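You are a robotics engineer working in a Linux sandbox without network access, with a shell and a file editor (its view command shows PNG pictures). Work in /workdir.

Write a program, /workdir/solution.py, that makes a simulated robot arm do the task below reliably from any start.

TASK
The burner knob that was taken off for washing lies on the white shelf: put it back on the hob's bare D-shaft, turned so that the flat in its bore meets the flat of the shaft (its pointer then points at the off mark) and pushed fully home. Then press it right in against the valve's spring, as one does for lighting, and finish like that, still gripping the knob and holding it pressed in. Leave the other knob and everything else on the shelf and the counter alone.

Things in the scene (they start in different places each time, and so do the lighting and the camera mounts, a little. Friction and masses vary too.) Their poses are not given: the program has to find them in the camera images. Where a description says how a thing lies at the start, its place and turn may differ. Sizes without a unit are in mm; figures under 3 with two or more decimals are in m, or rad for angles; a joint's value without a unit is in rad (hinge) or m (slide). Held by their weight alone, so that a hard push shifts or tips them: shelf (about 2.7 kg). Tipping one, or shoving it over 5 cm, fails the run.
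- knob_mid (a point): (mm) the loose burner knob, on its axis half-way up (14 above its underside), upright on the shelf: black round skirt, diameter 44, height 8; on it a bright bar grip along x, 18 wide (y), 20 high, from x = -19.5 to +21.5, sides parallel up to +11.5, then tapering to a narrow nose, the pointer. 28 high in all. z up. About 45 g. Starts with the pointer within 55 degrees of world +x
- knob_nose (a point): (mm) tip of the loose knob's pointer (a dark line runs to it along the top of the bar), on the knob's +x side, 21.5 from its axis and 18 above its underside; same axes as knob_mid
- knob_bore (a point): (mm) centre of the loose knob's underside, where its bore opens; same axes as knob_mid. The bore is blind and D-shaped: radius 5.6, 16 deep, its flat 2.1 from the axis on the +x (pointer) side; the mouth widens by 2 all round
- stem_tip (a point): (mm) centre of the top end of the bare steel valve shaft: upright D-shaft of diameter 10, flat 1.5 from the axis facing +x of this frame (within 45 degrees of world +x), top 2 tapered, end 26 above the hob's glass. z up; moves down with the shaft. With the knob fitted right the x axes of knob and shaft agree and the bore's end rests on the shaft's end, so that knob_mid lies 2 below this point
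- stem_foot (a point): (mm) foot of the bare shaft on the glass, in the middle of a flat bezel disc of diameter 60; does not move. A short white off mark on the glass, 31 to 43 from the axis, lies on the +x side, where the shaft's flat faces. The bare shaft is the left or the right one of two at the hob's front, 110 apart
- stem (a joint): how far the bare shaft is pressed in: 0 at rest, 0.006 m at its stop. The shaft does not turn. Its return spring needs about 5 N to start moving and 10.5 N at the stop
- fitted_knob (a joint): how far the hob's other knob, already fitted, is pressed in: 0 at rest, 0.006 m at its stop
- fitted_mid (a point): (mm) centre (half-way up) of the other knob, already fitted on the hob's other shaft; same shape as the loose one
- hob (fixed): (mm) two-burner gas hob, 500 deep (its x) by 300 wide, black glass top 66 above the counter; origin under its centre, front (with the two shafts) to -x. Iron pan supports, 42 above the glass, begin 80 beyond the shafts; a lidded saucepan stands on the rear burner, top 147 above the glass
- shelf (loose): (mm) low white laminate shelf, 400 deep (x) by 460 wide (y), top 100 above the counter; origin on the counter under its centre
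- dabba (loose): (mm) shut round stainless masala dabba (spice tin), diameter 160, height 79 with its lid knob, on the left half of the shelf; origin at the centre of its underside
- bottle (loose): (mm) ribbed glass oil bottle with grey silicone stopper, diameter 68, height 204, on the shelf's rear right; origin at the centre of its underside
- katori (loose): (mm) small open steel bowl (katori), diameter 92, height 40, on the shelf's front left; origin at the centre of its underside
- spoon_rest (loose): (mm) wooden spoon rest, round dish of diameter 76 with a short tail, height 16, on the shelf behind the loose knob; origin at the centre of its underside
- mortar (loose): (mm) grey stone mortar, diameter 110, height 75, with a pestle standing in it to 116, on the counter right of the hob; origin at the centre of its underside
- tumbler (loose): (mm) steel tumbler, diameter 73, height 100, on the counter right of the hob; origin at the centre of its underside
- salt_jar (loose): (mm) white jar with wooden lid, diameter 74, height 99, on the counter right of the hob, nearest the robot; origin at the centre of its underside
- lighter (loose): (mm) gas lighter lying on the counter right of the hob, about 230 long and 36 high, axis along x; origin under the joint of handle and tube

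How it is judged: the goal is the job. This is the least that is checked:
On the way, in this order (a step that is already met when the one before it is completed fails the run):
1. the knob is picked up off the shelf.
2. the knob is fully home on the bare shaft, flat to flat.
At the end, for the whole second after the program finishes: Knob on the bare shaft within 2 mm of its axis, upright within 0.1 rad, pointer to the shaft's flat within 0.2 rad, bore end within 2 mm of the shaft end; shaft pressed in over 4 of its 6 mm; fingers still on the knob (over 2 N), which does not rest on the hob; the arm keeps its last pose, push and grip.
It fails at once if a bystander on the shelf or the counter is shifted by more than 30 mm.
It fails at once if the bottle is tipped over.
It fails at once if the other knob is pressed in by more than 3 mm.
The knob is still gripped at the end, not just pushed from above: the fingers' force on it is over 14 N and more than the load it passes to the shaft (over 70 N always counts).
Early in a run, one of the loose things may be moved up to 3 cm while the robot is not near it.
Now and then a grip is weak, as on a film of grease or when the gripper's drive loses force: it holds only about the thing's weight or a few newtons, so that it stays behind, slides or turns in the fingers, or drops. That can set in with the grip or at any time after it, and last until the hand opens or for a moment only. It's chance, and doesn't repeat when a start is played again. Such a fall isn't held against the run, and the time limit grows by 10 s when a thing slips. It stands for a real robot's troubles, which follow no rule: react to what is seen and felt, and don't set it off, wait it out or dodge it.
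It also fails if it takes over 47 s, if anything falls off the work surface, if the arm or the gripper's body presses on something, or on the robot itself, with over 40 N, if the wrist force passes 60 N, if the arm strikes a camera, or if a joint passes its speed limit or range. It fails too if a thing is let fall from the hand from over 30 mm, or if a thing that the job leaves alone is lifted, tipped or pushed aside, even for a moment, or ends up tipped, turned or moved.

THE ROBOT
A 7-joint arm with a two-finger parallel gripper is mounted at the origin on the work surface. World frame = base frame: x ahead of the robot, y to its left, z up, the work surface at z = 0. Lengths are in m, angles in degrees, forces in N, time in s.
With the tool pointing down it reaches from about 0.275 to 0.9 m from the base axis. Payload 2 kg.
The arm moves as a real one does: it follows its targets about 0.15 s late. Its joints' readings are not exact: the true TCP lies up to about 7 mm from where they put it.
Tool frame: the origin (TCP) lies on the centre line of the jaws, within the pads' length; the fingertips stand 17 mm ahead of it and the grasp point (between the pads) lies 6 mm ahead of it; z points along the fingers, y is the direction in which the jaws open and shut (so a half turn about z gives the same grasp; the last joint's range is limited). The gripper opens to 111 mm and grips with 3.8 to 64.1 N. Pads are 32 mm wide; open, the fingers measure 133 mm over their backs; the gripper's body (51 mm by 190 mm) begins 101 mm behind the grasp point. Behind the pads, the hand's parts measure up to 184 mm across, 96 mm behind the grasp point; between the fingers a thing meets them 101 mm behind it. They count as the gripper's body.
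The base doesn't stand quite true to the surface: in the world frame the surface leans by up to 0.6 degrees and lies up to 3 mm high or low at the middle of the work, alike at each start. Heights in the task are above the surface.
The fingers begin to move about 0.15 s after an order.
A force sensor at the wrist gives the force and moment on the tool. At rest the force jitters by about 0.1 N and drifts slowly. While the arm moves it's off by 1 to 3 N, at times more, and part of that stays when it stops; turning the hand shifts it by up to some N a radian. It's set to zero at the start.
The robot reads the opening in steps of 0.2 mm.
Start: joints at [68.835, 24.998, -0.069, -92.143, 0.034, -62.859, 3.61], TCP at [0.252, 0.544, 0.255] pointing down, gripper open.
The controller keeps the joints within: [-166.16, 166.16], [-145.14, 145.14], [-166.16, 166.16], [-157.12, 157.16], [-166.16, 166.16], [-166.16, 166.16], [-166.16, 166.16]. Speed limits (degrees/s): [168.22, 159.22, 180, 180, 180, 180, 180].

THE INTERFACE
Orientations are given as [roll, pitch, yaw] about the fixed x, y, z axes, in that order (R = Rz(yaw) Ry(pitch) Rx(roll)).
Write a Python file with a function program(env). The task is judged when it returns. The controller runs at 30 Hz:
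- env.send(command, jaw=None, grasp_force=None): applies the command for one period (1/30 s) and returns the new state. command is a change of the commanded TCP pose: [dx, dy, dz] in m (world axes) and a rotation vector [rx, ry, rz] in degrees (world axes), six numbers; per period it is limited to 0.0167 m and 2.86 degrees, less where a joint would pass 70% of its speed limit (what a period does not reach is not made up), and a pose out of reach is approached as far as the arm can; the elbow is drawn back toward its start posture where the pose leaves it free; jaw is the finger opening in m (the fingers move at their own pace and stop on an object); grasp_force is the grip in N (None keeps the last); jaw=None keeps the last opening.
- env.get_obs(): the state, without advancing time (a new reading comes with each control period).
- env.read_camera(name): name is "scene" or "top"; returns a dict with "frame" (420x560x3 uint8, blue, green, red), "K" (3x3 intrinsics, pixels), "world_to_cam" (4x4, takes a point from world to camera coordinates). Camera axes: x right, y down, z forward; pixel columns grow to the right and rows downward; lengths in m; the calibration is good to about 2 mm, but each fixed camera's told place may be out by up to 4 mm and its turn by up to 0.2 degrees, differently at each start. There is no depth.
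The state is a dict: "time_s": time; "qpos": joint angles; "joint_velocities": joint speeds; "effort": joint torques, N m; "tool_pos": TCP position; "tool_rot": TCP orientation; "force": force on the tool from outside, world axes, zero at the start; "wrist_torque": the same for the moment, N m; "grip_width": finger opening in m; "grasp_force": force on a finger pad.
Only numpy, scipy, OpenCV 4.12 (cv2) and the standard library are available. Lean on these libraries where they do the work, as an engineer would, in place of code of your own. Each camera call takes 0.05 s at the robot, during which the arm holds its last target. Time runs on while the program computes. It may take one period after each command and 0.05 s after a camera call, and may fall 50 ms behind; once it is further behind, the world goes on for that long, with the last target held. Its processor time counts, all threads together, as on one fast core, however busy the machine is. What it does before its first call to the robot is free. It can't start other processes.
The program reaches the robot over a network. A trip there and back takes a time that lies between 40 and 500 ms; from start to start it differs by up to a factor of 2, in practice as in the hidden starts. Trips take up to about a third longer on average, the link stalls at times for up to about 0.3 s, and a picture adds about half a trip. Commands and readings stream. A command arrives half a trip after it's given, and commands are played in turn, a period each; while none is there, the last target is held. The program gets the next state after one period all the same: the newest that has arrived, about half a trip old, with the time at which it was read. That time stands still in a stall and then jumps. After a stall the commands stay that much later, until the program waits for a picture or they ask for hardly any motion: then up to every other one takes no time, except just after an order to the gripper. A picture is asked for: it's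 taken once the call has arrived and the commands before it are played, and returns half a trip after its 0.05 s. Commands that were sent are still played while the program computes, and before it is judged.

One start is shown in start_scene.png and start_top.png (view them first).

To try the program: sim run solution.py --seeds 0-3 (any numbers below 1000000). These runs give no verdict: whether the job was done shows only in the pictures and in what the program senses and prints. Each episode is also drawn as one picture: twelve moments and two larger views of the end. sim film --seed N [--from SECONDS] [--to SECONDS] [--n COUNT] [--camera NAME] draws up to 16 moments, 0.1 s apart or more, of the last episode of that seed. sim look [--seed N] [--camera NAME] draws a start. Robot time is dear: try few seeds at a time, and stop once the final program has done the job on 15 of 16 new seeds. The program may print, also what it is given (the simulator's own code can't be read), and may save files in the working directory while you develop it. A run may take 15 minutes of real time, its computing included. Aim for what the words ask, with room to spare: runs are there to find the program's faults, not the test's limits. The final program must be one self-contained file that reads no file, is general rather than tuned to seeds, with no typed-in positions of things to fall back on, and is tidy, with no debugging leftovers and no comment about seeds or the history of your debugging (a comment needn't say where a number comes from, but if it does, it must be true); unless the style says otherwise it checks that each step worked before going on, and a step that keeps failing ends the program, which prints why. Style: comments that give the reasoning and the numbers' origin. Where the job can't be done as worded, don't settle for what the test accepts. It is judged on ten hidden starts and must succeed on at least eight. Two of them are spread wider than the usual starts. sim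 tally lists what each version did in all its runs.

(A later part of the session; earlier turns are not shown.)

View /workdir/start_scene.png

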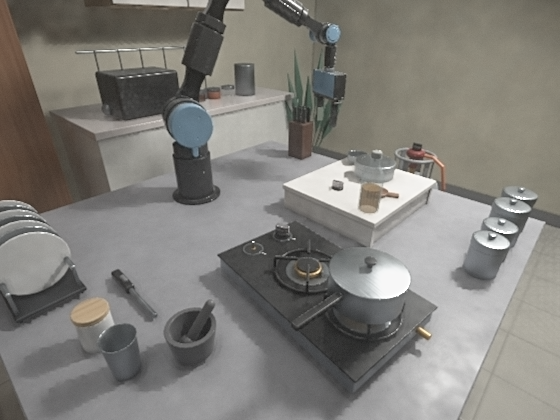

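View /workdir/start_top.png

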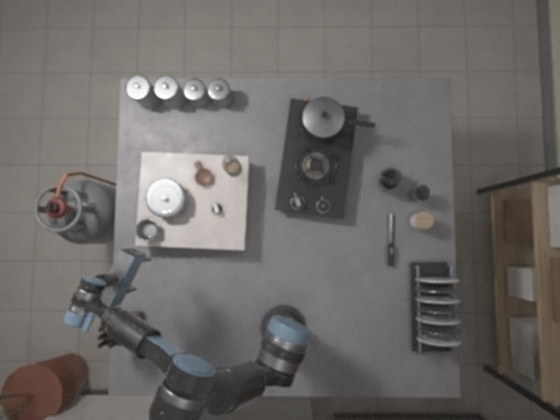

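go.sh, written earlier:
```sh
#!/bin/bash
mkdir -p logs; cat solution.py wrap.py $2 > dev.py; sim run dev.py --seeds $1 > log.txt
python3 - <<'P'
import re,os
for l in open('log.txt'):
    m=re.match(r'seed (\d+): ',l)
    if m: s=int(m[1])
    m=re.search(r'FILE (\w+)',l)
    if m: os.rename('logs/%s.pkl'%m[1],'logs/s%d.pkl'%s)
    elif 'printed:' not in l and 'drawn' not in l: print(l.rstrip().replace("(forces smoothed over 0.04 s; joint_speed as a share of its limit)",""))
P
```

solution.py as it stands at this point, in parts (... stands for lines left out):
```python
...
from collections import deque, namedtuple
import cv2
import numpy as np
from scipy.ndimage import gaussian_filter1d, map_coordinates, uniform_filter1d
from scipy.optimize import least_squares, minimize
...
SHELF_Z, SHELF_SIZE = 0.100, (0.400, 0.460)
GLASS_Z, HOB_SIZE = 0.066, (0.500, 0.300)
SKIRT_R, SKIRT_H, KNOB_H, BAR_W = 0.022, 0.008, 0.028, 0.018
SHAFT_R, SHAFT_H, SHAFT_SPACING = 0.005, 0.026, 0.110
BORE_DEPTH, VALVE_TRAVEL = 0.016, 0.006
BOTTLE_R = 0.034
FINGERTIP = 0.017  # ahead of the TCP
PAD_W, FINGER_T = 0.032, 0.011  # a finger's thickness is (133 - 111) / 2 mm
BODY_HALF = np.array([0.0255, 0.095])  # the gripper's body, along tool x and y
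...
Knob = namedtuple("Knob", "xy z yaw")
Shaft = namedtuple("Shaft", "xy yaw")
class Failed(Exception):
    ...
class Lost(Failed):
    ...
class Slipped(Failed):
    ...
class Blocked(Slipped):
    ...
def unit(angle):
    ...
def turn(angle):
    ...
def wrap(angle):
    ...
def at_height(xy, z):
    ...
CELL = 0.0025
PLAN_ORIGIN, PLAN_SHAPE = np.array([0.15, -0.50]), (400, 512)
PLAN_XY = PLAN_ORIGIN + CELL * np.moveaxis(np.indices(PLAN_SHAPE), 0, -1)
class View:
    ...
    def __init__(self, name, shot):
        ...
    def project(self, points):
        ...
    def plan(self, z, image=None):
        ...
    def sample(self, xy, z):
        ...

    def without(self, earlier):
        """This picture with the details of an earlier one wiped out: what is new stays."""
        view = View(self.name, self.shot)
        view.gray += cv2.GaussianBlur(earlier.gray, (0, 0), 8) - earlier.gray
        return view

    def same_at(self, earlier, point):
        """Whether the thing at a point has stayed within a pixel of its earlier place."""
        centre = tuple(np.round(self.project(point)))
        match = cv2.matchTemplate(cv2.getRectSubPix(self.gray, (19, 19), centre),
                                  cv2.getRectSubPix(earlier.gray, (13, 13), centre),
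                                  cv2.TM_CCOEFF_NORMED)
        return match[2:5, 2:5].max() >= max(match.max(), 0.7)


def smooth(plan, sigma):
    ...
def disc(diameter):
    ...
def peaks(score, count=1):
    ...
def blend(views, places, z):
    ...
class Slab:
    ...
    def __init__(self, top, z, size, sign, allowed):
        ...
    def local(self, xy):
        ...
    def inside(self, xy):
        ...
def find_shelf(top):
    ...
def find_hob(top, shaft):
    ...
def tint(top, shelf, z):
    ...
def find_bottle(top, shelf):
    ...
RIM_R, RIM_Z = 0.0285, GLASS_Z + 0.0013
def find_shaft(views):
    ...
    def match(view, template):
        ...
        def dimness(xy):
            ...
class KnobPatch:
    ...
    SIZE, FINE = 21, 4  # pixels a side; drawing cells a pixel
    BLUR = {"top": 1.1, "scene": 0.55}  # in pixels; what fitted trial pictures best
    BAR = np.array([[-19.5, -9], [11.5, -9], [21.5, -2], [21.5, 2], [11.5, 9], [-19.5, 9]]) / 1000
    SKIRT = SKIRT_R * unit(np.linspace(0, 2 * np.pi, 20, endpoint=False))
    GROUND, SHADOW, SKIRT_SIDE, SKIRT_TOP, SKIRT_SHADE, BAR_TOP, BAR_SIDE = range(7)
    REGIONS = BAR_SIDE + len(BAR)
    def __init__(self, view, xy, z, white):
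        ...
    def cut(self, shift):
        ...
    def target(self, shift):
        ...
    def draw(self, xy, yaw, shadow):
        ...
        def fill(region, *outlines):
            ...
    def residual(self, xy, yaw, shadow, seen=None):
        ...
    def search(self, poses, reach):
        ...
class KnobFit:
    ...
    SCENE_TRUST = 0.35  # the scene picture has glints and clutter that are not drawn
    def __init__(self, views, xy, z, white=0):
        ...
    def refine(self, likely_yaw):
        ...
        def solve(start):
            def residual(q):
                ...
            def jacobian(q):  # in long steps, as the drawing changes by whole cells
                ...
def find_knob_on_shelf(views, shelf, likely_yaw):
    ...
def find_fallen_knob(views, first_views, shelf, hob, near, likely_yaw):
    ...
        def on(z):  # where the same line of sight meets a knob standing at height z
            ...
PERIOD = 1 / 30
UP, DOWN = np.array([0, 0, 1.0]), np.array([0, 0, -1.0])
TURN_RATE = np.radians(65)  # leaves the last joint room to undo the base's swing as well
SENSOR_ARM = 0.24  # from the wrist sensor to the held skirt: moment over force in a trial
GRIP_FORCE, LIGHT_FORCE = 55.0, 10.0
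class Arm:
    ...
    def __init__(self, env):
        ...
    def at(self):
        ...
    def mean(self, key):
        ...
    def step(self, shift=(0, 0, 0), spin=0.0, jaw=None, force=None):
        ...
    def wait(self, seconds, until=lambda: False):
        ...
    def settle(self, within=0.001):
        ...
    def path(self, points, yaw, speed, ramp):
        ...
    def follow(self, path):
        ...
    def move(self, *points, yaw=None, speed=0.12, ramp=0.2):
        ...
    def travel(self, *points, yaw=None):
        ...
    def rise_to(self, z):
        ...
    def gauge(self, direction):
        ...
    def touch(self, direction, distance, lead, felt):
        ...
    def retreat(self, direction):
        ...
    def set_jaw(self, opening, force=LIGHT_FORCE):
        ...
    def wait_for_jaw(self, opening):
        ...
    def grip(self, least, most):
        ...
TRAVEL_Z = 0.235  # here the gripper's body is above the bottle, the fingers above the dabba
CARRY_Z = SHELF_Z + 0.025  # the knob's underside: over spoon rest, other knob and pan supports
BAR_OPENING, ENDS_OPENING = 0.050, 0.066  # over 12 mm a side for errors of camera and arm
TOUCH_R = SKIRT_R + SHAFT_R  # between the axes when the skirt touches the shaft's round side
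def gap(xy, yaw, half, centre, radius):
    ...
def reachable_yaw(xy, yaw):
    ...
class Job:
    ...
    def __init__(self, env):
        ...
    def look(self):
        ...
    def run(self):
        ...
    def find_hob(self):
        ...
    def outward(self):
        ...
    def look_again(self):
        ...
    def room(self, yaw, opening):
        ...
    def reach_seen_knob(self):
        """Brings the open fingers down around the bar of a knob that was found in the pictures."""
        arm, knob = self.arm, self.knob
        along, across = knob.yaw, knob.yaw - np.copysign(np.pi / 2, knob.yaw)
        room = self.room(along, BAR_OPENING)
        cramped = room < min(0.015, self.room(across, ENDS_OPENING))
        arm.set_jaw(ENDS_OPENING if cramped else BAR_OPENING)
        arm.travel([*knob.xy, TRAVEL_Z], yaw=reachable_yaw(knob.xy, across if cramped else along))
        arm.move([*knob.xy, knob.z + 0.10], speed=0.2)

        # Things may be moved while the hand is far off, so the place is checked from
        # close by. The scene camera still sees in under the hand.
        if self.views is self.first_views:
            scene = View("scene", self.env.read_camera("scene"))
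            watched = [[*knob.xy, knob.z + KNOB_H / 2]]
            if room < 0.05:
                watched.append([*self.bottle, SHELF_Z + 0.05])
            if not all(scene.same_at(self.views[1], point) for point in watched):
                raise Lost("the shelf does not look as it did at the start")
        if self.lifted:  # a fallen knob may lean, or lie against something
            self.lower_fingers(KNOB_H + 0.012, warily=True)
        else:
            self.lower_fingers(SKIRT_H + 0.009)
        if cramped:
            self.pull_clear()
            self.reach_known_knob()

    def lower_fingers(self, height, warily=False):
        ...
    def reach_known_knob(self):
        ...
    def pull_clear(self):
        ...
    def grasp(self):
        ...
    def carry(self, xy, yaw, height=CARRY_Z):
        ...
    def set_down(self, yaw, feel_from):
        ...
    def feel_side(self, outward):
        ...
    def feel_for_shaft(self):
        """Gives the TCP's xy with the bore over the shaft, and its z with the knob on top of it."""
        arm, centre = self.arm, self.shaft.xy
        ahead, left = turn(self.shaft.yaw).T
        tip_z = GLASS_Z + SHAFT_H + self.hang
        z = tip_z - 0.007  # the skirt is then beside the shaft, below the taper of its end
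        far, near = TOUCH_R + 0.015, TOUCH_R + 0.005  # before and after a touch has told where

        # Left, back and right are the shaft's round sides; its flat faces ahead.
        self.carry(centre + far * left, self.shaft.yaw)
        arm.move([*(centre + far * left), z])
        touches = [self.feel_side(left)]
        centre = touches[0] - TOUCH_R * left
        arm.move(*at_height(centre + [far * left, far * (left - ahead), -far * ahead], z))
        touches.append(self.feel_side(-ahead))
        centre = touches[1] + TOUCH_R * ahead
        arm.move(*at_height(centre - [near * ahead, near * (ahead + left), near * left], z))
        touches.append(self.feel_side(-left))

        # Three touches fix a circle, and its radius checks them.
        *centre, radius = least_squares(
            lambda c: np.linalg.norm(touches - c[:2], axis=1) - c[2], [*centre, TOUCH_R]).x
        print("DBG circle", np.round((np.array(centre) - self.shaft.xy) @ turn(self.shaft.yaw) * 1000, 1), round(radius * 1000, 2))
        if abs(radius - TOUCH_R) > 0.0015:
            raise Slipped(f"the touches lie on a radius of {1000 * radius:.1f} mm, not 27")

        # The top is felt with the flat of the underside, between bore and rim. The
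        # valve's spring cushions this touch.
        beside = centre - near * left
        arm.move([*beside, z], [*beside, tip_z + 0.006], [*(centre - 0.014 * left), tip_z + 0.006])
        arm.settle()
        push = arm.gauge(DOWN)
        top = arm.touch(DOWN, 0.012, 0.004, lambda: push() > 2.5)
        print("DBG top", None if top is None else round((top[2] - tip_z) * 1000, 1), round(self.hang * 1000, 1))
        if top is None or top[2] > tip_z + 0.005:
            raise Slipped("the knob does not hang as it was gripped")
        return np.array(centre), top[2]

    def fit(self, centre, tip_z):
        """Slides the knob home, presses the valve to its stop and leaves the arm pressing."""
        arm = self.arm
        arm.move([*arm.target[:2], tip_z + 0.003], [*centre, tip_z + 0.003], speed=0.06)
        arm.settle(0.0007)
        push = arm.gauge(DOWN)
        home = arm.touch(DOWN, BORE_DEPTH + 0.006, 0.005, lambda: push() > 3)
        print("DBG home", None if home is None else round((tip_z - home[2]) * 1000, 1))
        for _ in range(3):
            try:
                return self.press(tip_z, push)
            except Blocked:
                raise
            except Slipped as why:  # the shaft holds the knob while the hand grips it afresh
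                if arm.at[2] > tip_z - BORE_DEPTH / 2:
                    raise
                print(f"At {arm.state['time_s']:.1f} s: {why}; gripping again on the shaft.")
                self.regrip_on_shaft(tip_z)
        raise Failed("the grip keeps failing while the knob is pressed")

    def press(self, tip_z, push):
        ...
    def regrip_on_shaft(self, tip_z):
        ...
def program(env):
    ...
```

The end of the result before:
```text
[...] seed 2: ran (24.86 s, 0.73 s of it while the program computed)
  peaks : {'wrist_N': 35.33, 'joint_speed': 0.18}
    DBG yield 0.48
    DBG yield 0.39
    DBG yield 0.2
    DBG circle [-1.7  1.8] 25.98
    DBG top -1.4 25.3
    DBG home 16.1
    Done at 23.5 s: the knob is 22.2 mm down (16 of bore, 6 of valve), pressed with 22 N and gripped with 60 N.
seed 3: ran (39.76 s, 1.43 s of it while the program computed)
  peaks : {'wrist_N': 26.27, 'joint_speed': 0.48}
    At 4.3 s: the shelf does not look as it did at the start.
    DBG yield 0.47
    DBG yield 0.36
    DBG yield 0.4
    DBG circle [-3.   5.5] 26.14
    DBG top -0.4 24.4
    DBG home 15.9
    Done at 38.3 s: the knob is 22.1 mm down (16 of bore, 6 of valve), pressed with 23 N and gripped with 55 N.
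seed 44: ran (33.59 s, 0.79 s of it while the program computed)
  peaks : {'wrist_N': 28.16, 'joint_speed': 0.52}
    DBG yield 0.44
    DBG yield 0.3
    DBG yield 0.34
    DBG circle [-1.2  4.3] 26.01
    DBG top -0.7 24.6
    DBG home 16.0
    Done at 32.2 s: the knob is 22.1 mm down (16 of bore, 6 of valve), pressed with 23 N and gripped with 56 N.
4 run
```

```bash
cd /workdir; cat > tl.py <<'E'
import pickle,sys,numpy as np,itertools
for s in sys.argv[1:]:
    L,P=pickle.load(open('logs/s%s.pkl'%s,'rb')); print('seed',s)
    for k,g in itertools.groupby(L,key=lambda l:'/'.join(x for x in l[0].split('/') if x not in('step','follow','wait','retreat'))):
        g=list(g); F=np.array([l[3]['force'] for l in g]); o=g[-1][3]
        print('  %5.2f %4.2f %-55s'%(g[0][3]['time_s'],len(g)/30,k),(o['tool_pos']*1000).round(),round(o['tool_rot'][2]),'Fmax',np.abs(F).max(0).round(),'w %.1f g %.0f'%(o['grip_width']*1000,o['grasp_force']))
E
python3 tl.py 0 3; python3 - <<'E'
from solution import *
import pickle
im=[]
for s in (0,2,3,44):
    L,P=pickle.load(open('logs/s%s.pkl'%s,'rb'))
    V=[View(n,r) for n,_,r in P]; sh=find_shelf(V[0]);k,_=find_knob_on_shelf(V[:2],sh,0); b=find_bottle(V[0],sh)
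    for p in ([*k.xy,.114],[*b,.15]):
        c=tuple(np.round(V[1].project(p)));m=cv2.matchTemplate(cv2.getRectSubPix(V[2].gray,(19,19),c),cv2.getRectSubPix(V[1].gray,(13,13),c),cv2.TM_CCOEFF_NORMED);print(s,m.max(),np.unravel_index(m.argmax(),m.shape))
    c=tuple(np.round(V[1].project([*k.xy,.114])))
    im.append(np.vstack([cv2.resize(cv2.getRectSubPix(v.bgr,(80,80),c),None,fx=5,fy=5,interpolation=0) for v in V[1:3]]))
cv2.imwrite('c.png',np.hstack(im))
E
sim film --seed 44 --from 3 --to 17 --n 16; ls -t pics | head -3
```

View /workdir/c.png

```text
seed 0
   1.39 0.03 reach_seen_knob/set_jaw                                 [252. 544. 255.] 65 Fmax [0. 0. 0.] w 111.1 g 0
   1.45 2.20 reach_seen_knob/travel/move                             [477. 267. 237.] -46 Fmax [ 7. 12.  2.] w 50.1 g 0
   3.65 0.40 reach_seen_knob/move                                    [489. 255. 225.] -52 Fmax [ 5. 13.  1.] w 50.1 g 0
   4.23 0.67 reach_seen_knob/lower_fingers/move                      [489. 253. 154.] -52 Fmax [ 5. 13.  1.] w 50.1 g 0
   4.92 0.27 reach_seen_knob/lower_fingers/settle                    [488. 253. 134.] -52 Fmax [ 5. 12.  1.] w 50.1 g 0
   5.18 0.03 grasp/set_jaw                                           [488. 253. 134.] -52 Fmax [ 4. 12.  0.] w 50.1 g 0
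   5.22 0.43 grasp/wait_for_jaw                                      [489. 254. 134.] -52 Fmax [ 4. 12.  0.] w 23.0 g 0
   5.64 1.27 grasp/touch                                             [489. 254. 125.] -52 Fmax [ 5. 12. 18.] w 22.0 g 9
   6.92 0.03 grasp/grip/set_jaw                                      [489. 254. 125.] -52 Fmax [ 1. 11. 24.] w 22.0 g 12
   6.95 0.37 grasp/grip                                              [489. 254. 125.] -52 Fmax [ 4. 12. 31.] w 17.9 g 58
   7.32 0.33 feel_for_shaft/carry/rise_to/move                       [487. 253. 129.] -52 Fmax [ 5. 12.  5.] w 17.9 g 58
   7.63 1.47 feel_for_shaft/carry                                    [525. -18. 151.] 0 Fmax [ 8. 12.  2.] w 17.9 g 58
   9.12 0.57 feel_for_shaft/move                                     [532. -57. 134.] 8 Fmax [7. 7. 1.] w 17.9 g 58
   9.67 0.37 feel_for_shaft/feel_side/settle                         [530. -57. 109.] 8 Fmax [6. 5. 1.] w 17.9 g 58
  10.05 1.40 feel_for_shaft/feel_side/touch                          [532. -71. 110.] 8 Fmax [6. 5. 1.] w 17.9 g 58
  11.46 0.27 feel_for_shaft/feel_side                                [532. -71. 109.] 8 Fmax [5. 5. 1.] w 17.9 g 57
  11.70 1.03 feel_for_shaft/move                                     [492. -78. 111.] 8 Fmax [6. 5. 1.] w 17.9 g 58
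  12.75 0.33 feel_for_shaft/feel_side/settle                         [ 494. -104.  109.] 8 Fmax [6. 5. 1.] w 17.9 g 58
  13.08 1.60 feel_for_shaft/feel_side/touch                          [ 511. -101.  110.] 8 Fmax [6. 5. 1.] w 17.9 g 58
  14.68 0.27 feel_for_shaft/feel_side                                [ 511. -101.  109.] 8 Fmax [2. 6. 1.] w 17.9 g 58
  14.94 0.80 feel_for_shaft/move                                     [ 526. -133.  110.] 8 Fmax [6. 6. 1.] w 17.9 g 58
  15.75 0.33 feel_for_shaft/feel_side/settle                         [ 542. -129.  109.] 8 Fmax [6. 5. 1.] w 17.9 g 58
  16.07 0.77 feel_for_shaft/feel_side/touch                          [ 542. -122.  110.] 8 Fmax [5. 8. 1.] w 17.9 g 58
  16.85 0.27 feel_for_shaft/feel_side                                [ 542. -122.  110.] 8 Fmax [ 7. 13.  2.] w 17.9 g 58
  17.11 0.53 feel_for_shaft/move                                     [ 541. -123.  120.] 8 Fmax [6. 6. 2.] w 17.9 g 58
  17.65 0.53 feel_for_shaft/settle                                   [ 539. -110.  123.] 8 Fmax [6. 4. 1.] w 17.9 g 58
  18.18 0.90 feel_for_shaft/touch                                    [ 539. -111.  115.] 8 Fmax [6. 5. 5.] w 17.9 g 58
  19.08 0.50 fit/move                                                [ 538. -108.  117.] 8 Fmax [6. 6. 6.] w 17.9 g 58
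  19.56 0.37 fit/settle                                              [537. -96. 118.] 8 Fmax [6. 5. 1.] w 17.9 g 58
  19.95 1.47 fit/touch                                               [537. -97.  99.] 8 Fmax [6. 5. 6.] w 17.9 g 58
  21.41 1.63 fit/press/touch                                         [537. -97.  94.] 8 Fmax [ 5.  5. 18.] w 17.9 g 59
  23.03 0.23 fit/press/move                                          [537. -97.  93.] 8 Fmax [ 2.  4. 21.] w 17.9 g 59
  23.27 0.60 fit/press                                               [537. -97.  93.] 8 Fmax [ 3.  4. 21.] w 17.9 g 59
seed 3
   1.20 0.03 reach_seen_knob/set_jaw                                 [252. 544. 255.] 65 Fmax [0. 0. 0.] w 111.1 g 0
   1.23 2.73 reach_seen_knob/travel/move                             [574. 205. 237.] -78 Fmax [2. 4. 2.] w 50.1 g 0
   3.95 0.40 reach_seen_knob/move                                    [592. 189. 230.] -85 Fmax [1. 4. 1.] w 50.1 g 0
   4.63 0.03 look_again/set_jaw                                      [590. 188. 200.] -85 Fmax [2. 2. 1.] w 50.1 g 0
   4.67 0.40 look_again/rise_to/move                                 [590. 188. 205.] -85 Fmax [2. 3. 2.] w 50.1 g 0
   5.05 1.73 look_again/travel/move                                  [437. 278. 235.] -9 Fmax [2. 4. 2.] w 50.1 g 0
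   6.78 0.10 look_again/settle                                       [427. 284. 235.] -4 Fmax [1. 2. 1.] w 50.1 g 0
   7.90 0.03 reach_seen_knob/set_jaw                                 [421. 288. 235.] 0 Fmax [0. 2. 0.] w 50.1 g 0
   7.95 1.07 reach_seen_knob/travel/move                             [560. 205. 234.] 1 Fmax [2. 3. 1.] w 65.9 g 0
   9.02 0.40 reach_seen_knob/move                                    [591. 189. 229.] 1 Fmax [2. 2. 1.] w 65.9 g 0
   9.42 0.67 reach_seen_knob/lower_fingers/move                      [591. 188. 164.] 1 Fmax [1. 2. 1.] w 65.9 g 0
  10.07 0.33 reach_seen_knob/lower_fingers/settle                    [591. 188. 134.] 1 Fmax [1. 3. 1.] w 65.9 g 0
  10.40 0.03 reach_seen_knob/pull_clear/grip/set_jaw                 [591. 188. 134.] 1 Fmax [0. 1. 0.] w 65.9 g 0
  10.43 0.50 reach_seen_knob/pull_clear/grip                         [591. 188. 134.] 1 Fmax [0. 2. 1.] w 40.1 g 55
  11.04 0.33 reach_seen_knob/pull_clear/set_down/carry/rise_to/move  [590. 188. 135.] 1 Fmax [1. 2. 1.] w 40.1 g 55
  11.37 0.60 reach_seen_knob/pull_clear/set_down/carry               [572. 196. 158.] 1 Fmax [2. 2. 2.] w 40.1 g 55
  11.97 0.37 reach_seen_knob/pull_clear/set_down/move                [546. 209. 159.] 1 Fmax [1. 2. 2.] w 40.1 g 55
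  12.32 0.73 reach_seen_knob/pull_clear/set_down/settle              [545. 208. 140.] 1 Fmax [1. 2. 2.] w 40.1 g 55
  13.05 1.03 reach_seen_knob/pull_clear/set_down/touch               [545. 209. 134.] 1 Fmax [ 2.  2. 16.] w 40.1 g 55
  14.11 0.03 reach_seen_knob/pull_clear/set_down/set_jaw             [545. 209. 134.] 1 Fmax [ 2.  1. 14.] w 40.1 g 55
  14.13 0.40 reach_seen_knob/pull_clear/set_down/wait_for_jaw        [545. 208. 133.] 1 Fmax [ 2.  2. 16.] w 54.8 g 0
  14.54 0.37 reach_seen_knob/reach_known_knob/rise_to/move           [544. 208. 139.] 1 Fmax [0. 2. 1.] w 56.1 g 0
  14.90 0.03 reach_seen_knob/reach_known_knob/set_jaw                [544. 208. 142.] 1 Fmax [0. 2. 2.] w 56.1 g 0
  14.93 1.60 reach_seen_knob/reach_known_knob/move                   [545. 208. 167.] -65 Fmax [2. 4. 2.] w 50.1 g 0
  16.53 0.43 reach_seen_knob/reach_known_knob/lower_fingers/move     [545. 208. 167.] -88 Fmax [2. 4. 1.] w 50.1 g 0
  16.95 0.50 reach_seen_knob/reach_known_knob/lower_fingers/settle   [545. 208. 133.] -89 Fmax [2. 3. 2.] w 50.1 g 0
  17.47 0.03 grasp/set_jaw                                           [545. 208. 133.] -89 Fmax [2. 2. 0.] w 50.1 g 0
  17.51 0.63 grasp/wait_for_jaw                                      [545. 208. 134.] -89 Fmax [2. 3. 1.] w 23.2 g 0
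  18.12 2.00 grasp/touch                                             [545. 208. 124.] -89 Fmax [3. 3. 8.] w 22.0 g 4
  20.13 0.03 grasp/grip/set_jaw                                      [545. 208. 124.] -89 Fmax [3. 2. 8.] w 22.0 g 4
  20.17 0.60 grasp/grip                                              [545. 209. 124.] -89 Fmax [ 7.  3. 24.] w 17.9 g 55
  20.76 0.33 feel_for_shaft/carry/rise_to/move                       [545. 209. 124.] -89 Fmax [2. 2. 4.] w 17.9 g 55
  21.09 1.60 feel_for_shaft/carry                                    [501. -28. 150.] -36 Fmax [3. 4. 3.] w 17.9 g 55
  22.71 0.57 feel_for_shaft/move                                     [ 498. -103.  146.] -22 Fmax [2. 4. 2.] w 17.9 g 55
  23.26 0.50 feel_for_shaft/feel_side/settle                         [ 497. -102.  109.] -21 Fmax [1. 3. 2.] w 17.9 g 55
  23.77 1.57 feel_for_shaft/feel_side/touch                          [ 494. -113.  109.] -22 Fmax [1. 2. 1.] w 17.9 g 55
  25.34 0.27 feel_for_shaft/feel_side                                [ 494. -113.  109.] -22 Fmax [2. 8. 2.] w 17.9 g 55
  25.61 1.03 feel_for_shaft/move                                     [465. -87. 110.] -21 Fmax [3. 8. 2.] w 17.9 g 55
  26.63 0.50 feel_for_shaft/feel_side/settle                         [ 445. -123.  109.] -22 Fmax [1. 3. 1.] w 17.9 g 55
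  27.12 1.80 feel_for_shaft/feel_side/touch                          [ 457. -127.  109.] -21 Fmax [1. 3. 2.] w 17.9 g 55
  28.91 0.27 feel_for_shaft/feel_side                                [ 457. -127.  109.] -21 Fmax [7. 1. 1.] w 17.9 g 55
  29.19 0.80 feel_for_shaft/move                                     [ 447. -155.  111.] -22 Fmax [7. 4. 1.] w 17.9 g 55
  30.00 0.43 feel_for_shaft/feel_side/settle                         [ 469. -166.  109.] -21 Fmax [1. 3. 1.] w 17.9 g 55
  30.44 0.80 feel_for_shaft/feel_side/touch                          [ 473. -160.  110.] -21 Fmax [1. 6. 1.] w 17.9 g 55
  31.23 0.27 feel_for_shaft/feel_side                                [ 473. -160.  110.] -21 Fmax [ 3. 12.  3.] w 17.9 g 55
  31.50 0.53 feel_for_shaft/move                                     [ 471. -161.  119.] -22 Fmax [1. 4. 2.] w 17.9 g 55
  32.04 0.57 feel_for_shaft/settle                                   [ 476. -148.  122.] -21 Fmax [1. 3. 1.] w 17.9 g 55
  32.61 0.83 feel_for_shaft/touch                                    [ 476. -149.  116.] -22 Fmax [1. 3. 5.] w 17.9 g 55
  33.44 0.50 fit/move                                                [ 477. -145.  117.] -22 Fmax [1. 4. 6.] w 17.9 g 55
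  33.94 0.37 fit/settle                                              [ 481. -135.  119.] -21 Fmax [1. 2. 1.] w 17.9 g 55
  34.30 1.57 fit/touch                                               [ 481. -136.  100.] -21 Fmax [1. 2. 5.] w 17.9 g 55
  35.87 1.67 fit/press/touch                                         [ 481. -136.   94.] -21 Fmax [ 2.  2. 19.] w 17.9 g 55
  37.53 0.23 fit/press/move                                          [ 481. -136.   94.] -21 Fmax [ 4.  0. 26.] w 17.9 g 55
  37.76 0.60 fit/press                                               [ 481. -136.   94.] -21 Fmax [ 3.  1. 25.] w 17.9 g 55
0 0.9981544 (np.int64(3), np.int64(3))
0 0.9751693 (np.int64(3), np.int64(3))
2 0.97661 (np.int64(3), np.int64(3))
2 0.92787576 (np.int64(3), np.int64(3))
3 0.99912107 (np.int64(3), np.int64(3))
3 0.6211181 (np.int64(3), np.int64(3))
44 0.9654963 (np.int64(3), np.int64(3))
44 0.882818 (np.int64(3), np.int64(3))
picture: /workdir/pics/part_0_44.png
part_0_44.png
film_81_44.png
film_81_3.png
```

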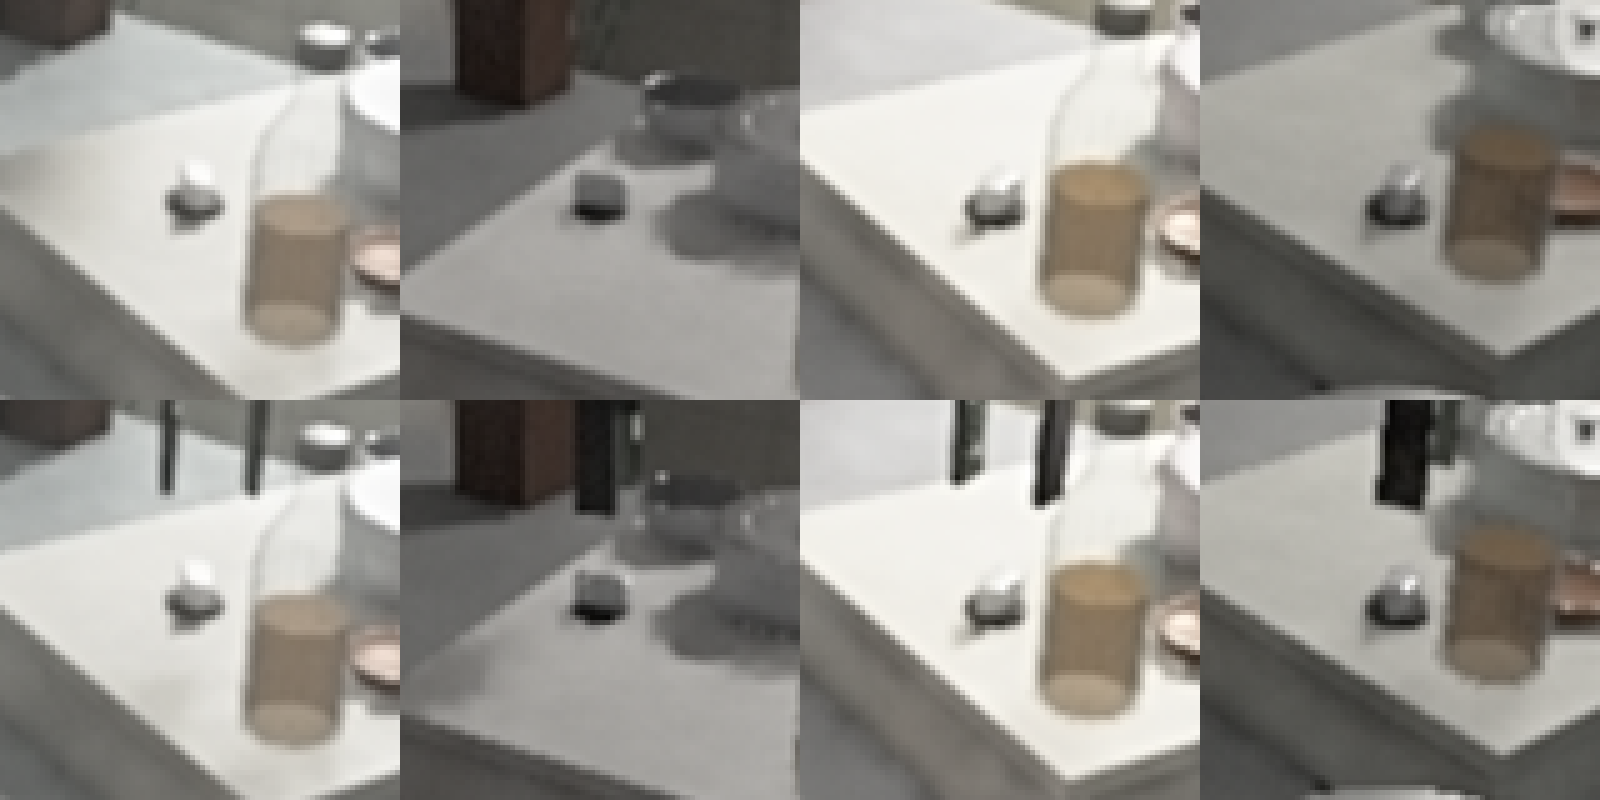

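View /workdir/pics/part_0_44.png

```bash
cd /workdir; python3 - <<'E'
s=open('solution.py').read()
def rep(a,b):
    global s
    assert s.count(a)==1,a
    s=s.replace(a,b)
rep('''    def same_at(self, earlier, point):
        """Whether the thing at a point has stayed within a pixel of its earlier place."""''','''    def same_at(self, earlier, point, size):
        """Whether a thing, `size` pixels across, has stayed within a pixel of its earlier place."""''')
rep("(19, 19), centre","(size + 6,) * 2, centre"); rep("(13, 13), centre","(size,) * 2, centre")
rep('''            watched = [[*knob.xy, knob.z + KNOB_H / 2]]
            if room < 0.05:
                watched.append([*self.bottle, SHELF_Z + 0.05])
            if not all(scene.same_at(self.views[1], point) for point in watched):''','''            watched = [([*knob.xy, knob.z + KNOB_H / 2], 13)]
            if room < 0.05:
                watched.append(([*self.bottle, SHELF_Z + 0.03], 27))
            if not all(scene.same_at(self.views[1], *thing) for thing in watched):''')
rep('''        for _ in range(3):
            try:
                return self.press(tip_z, push)
''','''        if home is None:
            raise Slipped("the bore's end did not meet the shaft")
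        for _ in range(3):
            try:
                # Whatever was met, the valve's whole travel is still there to give way.
                arm.move([*centre, home[2] - VALVE_TRAVEL + 0.0015], speed=0.03, ramp=0.1)
                return self.press(tip_z, push)
''')
rep('''        if abs(radius - TOUCH_R) > 0.0015:
            raise Slipped(f"the touches lie on a radius of {1000 * radius:.1f} mm, not 27")''','''        if not 0.025 < radius < 0.0275:  # 27 mm by the sizes, 26 as the arm reported it in trials
            raise Slipped(f"the touches lie on a wrong radius, {1000 * radius:.1f} mm")''')
open('solution.py','w').write(s)
E
./go.sh 4-15 | grep -v yield
```

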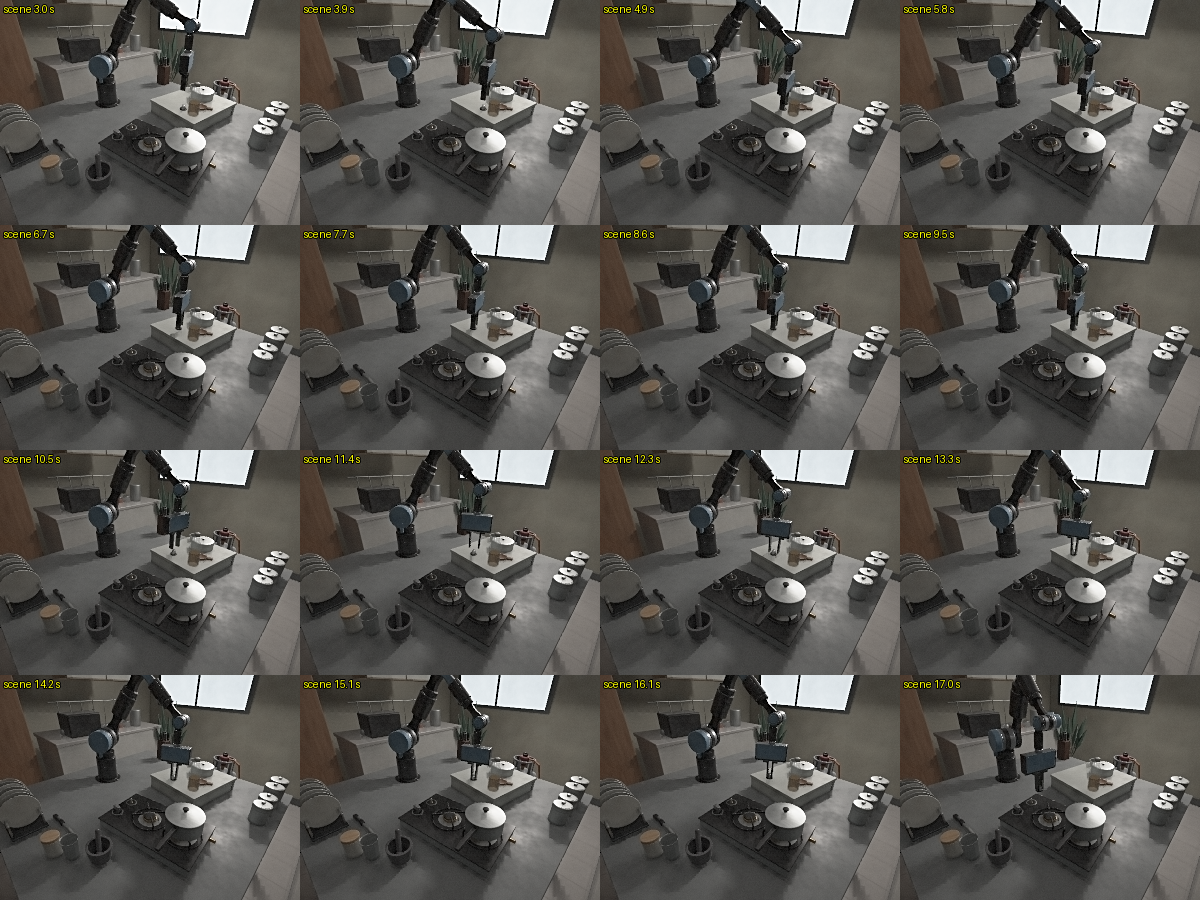

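```text
seed 4: ran (26.21 s, 0.34 s of it while the program computed)
  peaks : {'wrist_N': 23.84, 'joint_speed': 0.21}
    DBG circle [0.9 2.7] 26.14
    DBG top -0.4 24.0
    DBG home 16.0
    Done at 24.8 s: the knob is 22.1 mm down (16 of bore, 6 of valve), pressed with 20 N and gripped with 57 N.
seed 5: ran (43.76 s, 1.07 s of it while the program computed)
  peaks : {'wrist_N': 21.67, 'joint_speed': 0.3}
    At 6.9 s: the grip has lost its force.
    At 7.2 s: the knob has left the fingers.
    At 16.6 s: the grip has lost its force.
    At 16.9 s: the knob has left the fingers.
    DBG circle [-1.3  4.6] 26.09
    DBG top -0.9 24.4
    DBG home 16.3
    Done at 42.4 s: the knob is 22.1 mm down (16 of bore, 6 of valve), pressed with 20 N and gripped with 60 N.
seed 6: ran (25.58 s, 0.67 s of it while the program computed)
  peaks : {'wrist_N': 39.79, 'joint_speed': 0.22}
    DBG circle [3.8 4.3] 25.89
    DBG top -1.9 25.4
    DBG home 16.2
    Done at 24.2 s: the knob is 22.2 mm down (16 of bore, 6 of valve), pressed with 19 N and gripped with 60 N.
seed 7: ran (58.28 s, 0.88 s of it while the program computed)
  peaks : {'wrist_N': 38.69, 'joint_speed': 0.45}
    At 14.7 s: the knob gave way in the fingers.
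    At 27.8 s: the grip has lost its force.
    DBG circle [1.  3.4] 26.06
    DBG top -0.2 24.2
    DBG home 16.2
    Done at 56.9 s: the knob is 22.3 mm down (16 of bore, 6 of valve), pressed with 21 N and gripped with 61 N.
seed 8: ran (24.08 s, 0.54 s of it while the program computed)
  peaks : {'wrist_N': 25.76, 'joint_speed': 0.22}
    DBG circle [-4.8  7.5] 26.18
    DBG top -2.2 25.8
    DBG home 16.0
    Done at 22.7 s: the knob is 22.1 mm down (16 of bore, 6 of valve), pressed with 21 N and gripped with 61 N.
seed 9: ran (23.7 s, 0.34 s of it while the program computed)
  peaks : {'wrist_N': 35.73, 'joint_speed': 0.27}
    DBG circle [5.3 4. ] 26.5
    DBG top -2.3 25.4
    DBG home 16.4
    Done at 22.3 s: the knob is 22.2 mm down (16 of bore, 6 of valve), pressed with 17 N and gripped with 58 N.
seed 10: ran (28.45 s, 0.89 s of it while the program computed)
  peaks : {'wrist_N': 28.46, 'joint_speed': 0.45}
    DBG circle [-1.6  0.7] 26.16
    DBG top -1.2 24.6
    DBG home 16.4
    Done at 27.0 s: the knob is 22.1 mm down (16 of bore, 6 of valve), pressed with 19 N and gripped with 56 N.
seed 11: ran (24.42 s, 0.94 s of it while the program computed)
  peaks : {'wrist_N': 24.41, 'joint_speed': 0.21}
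    DBG circle [-2.   6.5] 26.01
    DBG top -2.2 25.1
    DBG home 15.6
    Done at 23.0 s: the knob is 21.3 mm down (16 of bore, 6 of valve), pressed with 22 N and gripped with 57 N.
seed 12: ran (23.16 s, 0.49 s of it while the program computed)
  peaks : {'wrist_N': 22.96, 'joint_speed': 0.15}
    DBG circle [1.5 0. ] 26.07
    DBG top -0.5 24.6
    DBG home 16.3
    Done at 21.8 s: the knob is 22.2 mm down (16 of bore, 6 of valve), pressed with 23 N and gripped with 57 N.
seed 13: ran (25.27 s, 0.92 s of it while the program computed)
  peaks : {'wrist_N': 31.38, 'joint_speed': 0.25}
    DBG circle [ 0.6 -2.5] 26.13
    DBG top -1.8 25.3
    DBG home 16.0
    Done at 23.7 s: the knob is 22.0 mm down (16 of bore, 6 of valve), pressed with 19 N and gripped with 64 N.
seed 14: ran (33.17 s, 0.63 s of it while the program computed)
  peaks : {'wrist_N': 18.89, 'joint_speed': 0.2}
    At 6.9 s: the grip has lost its force.
    DBG circle [4.8 1.1] 26.3
    DBG top -2.1 25.1
    DBG home 16.0
    Done at 31.8 s: the knob is 22.2 mm down (16 of bore, 6 of valve), pressed with 18 N and gripped with 60 N.
seed 15: ran (25.27 s, 0.38 s of it while the program computed)
  peaks : {'wrist_N': 31.53, 'joint_speed': 0.24}
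    DBG circle [0.3 1.9] 26.01
    DBG top -0.9 24.6
    DBG home 16.1
    Done at 23.8 s: the knob is 22.3 mm down (16 of bore, 6 of valve), pressed with 21 N and gripped with 60 N.
12 run
```

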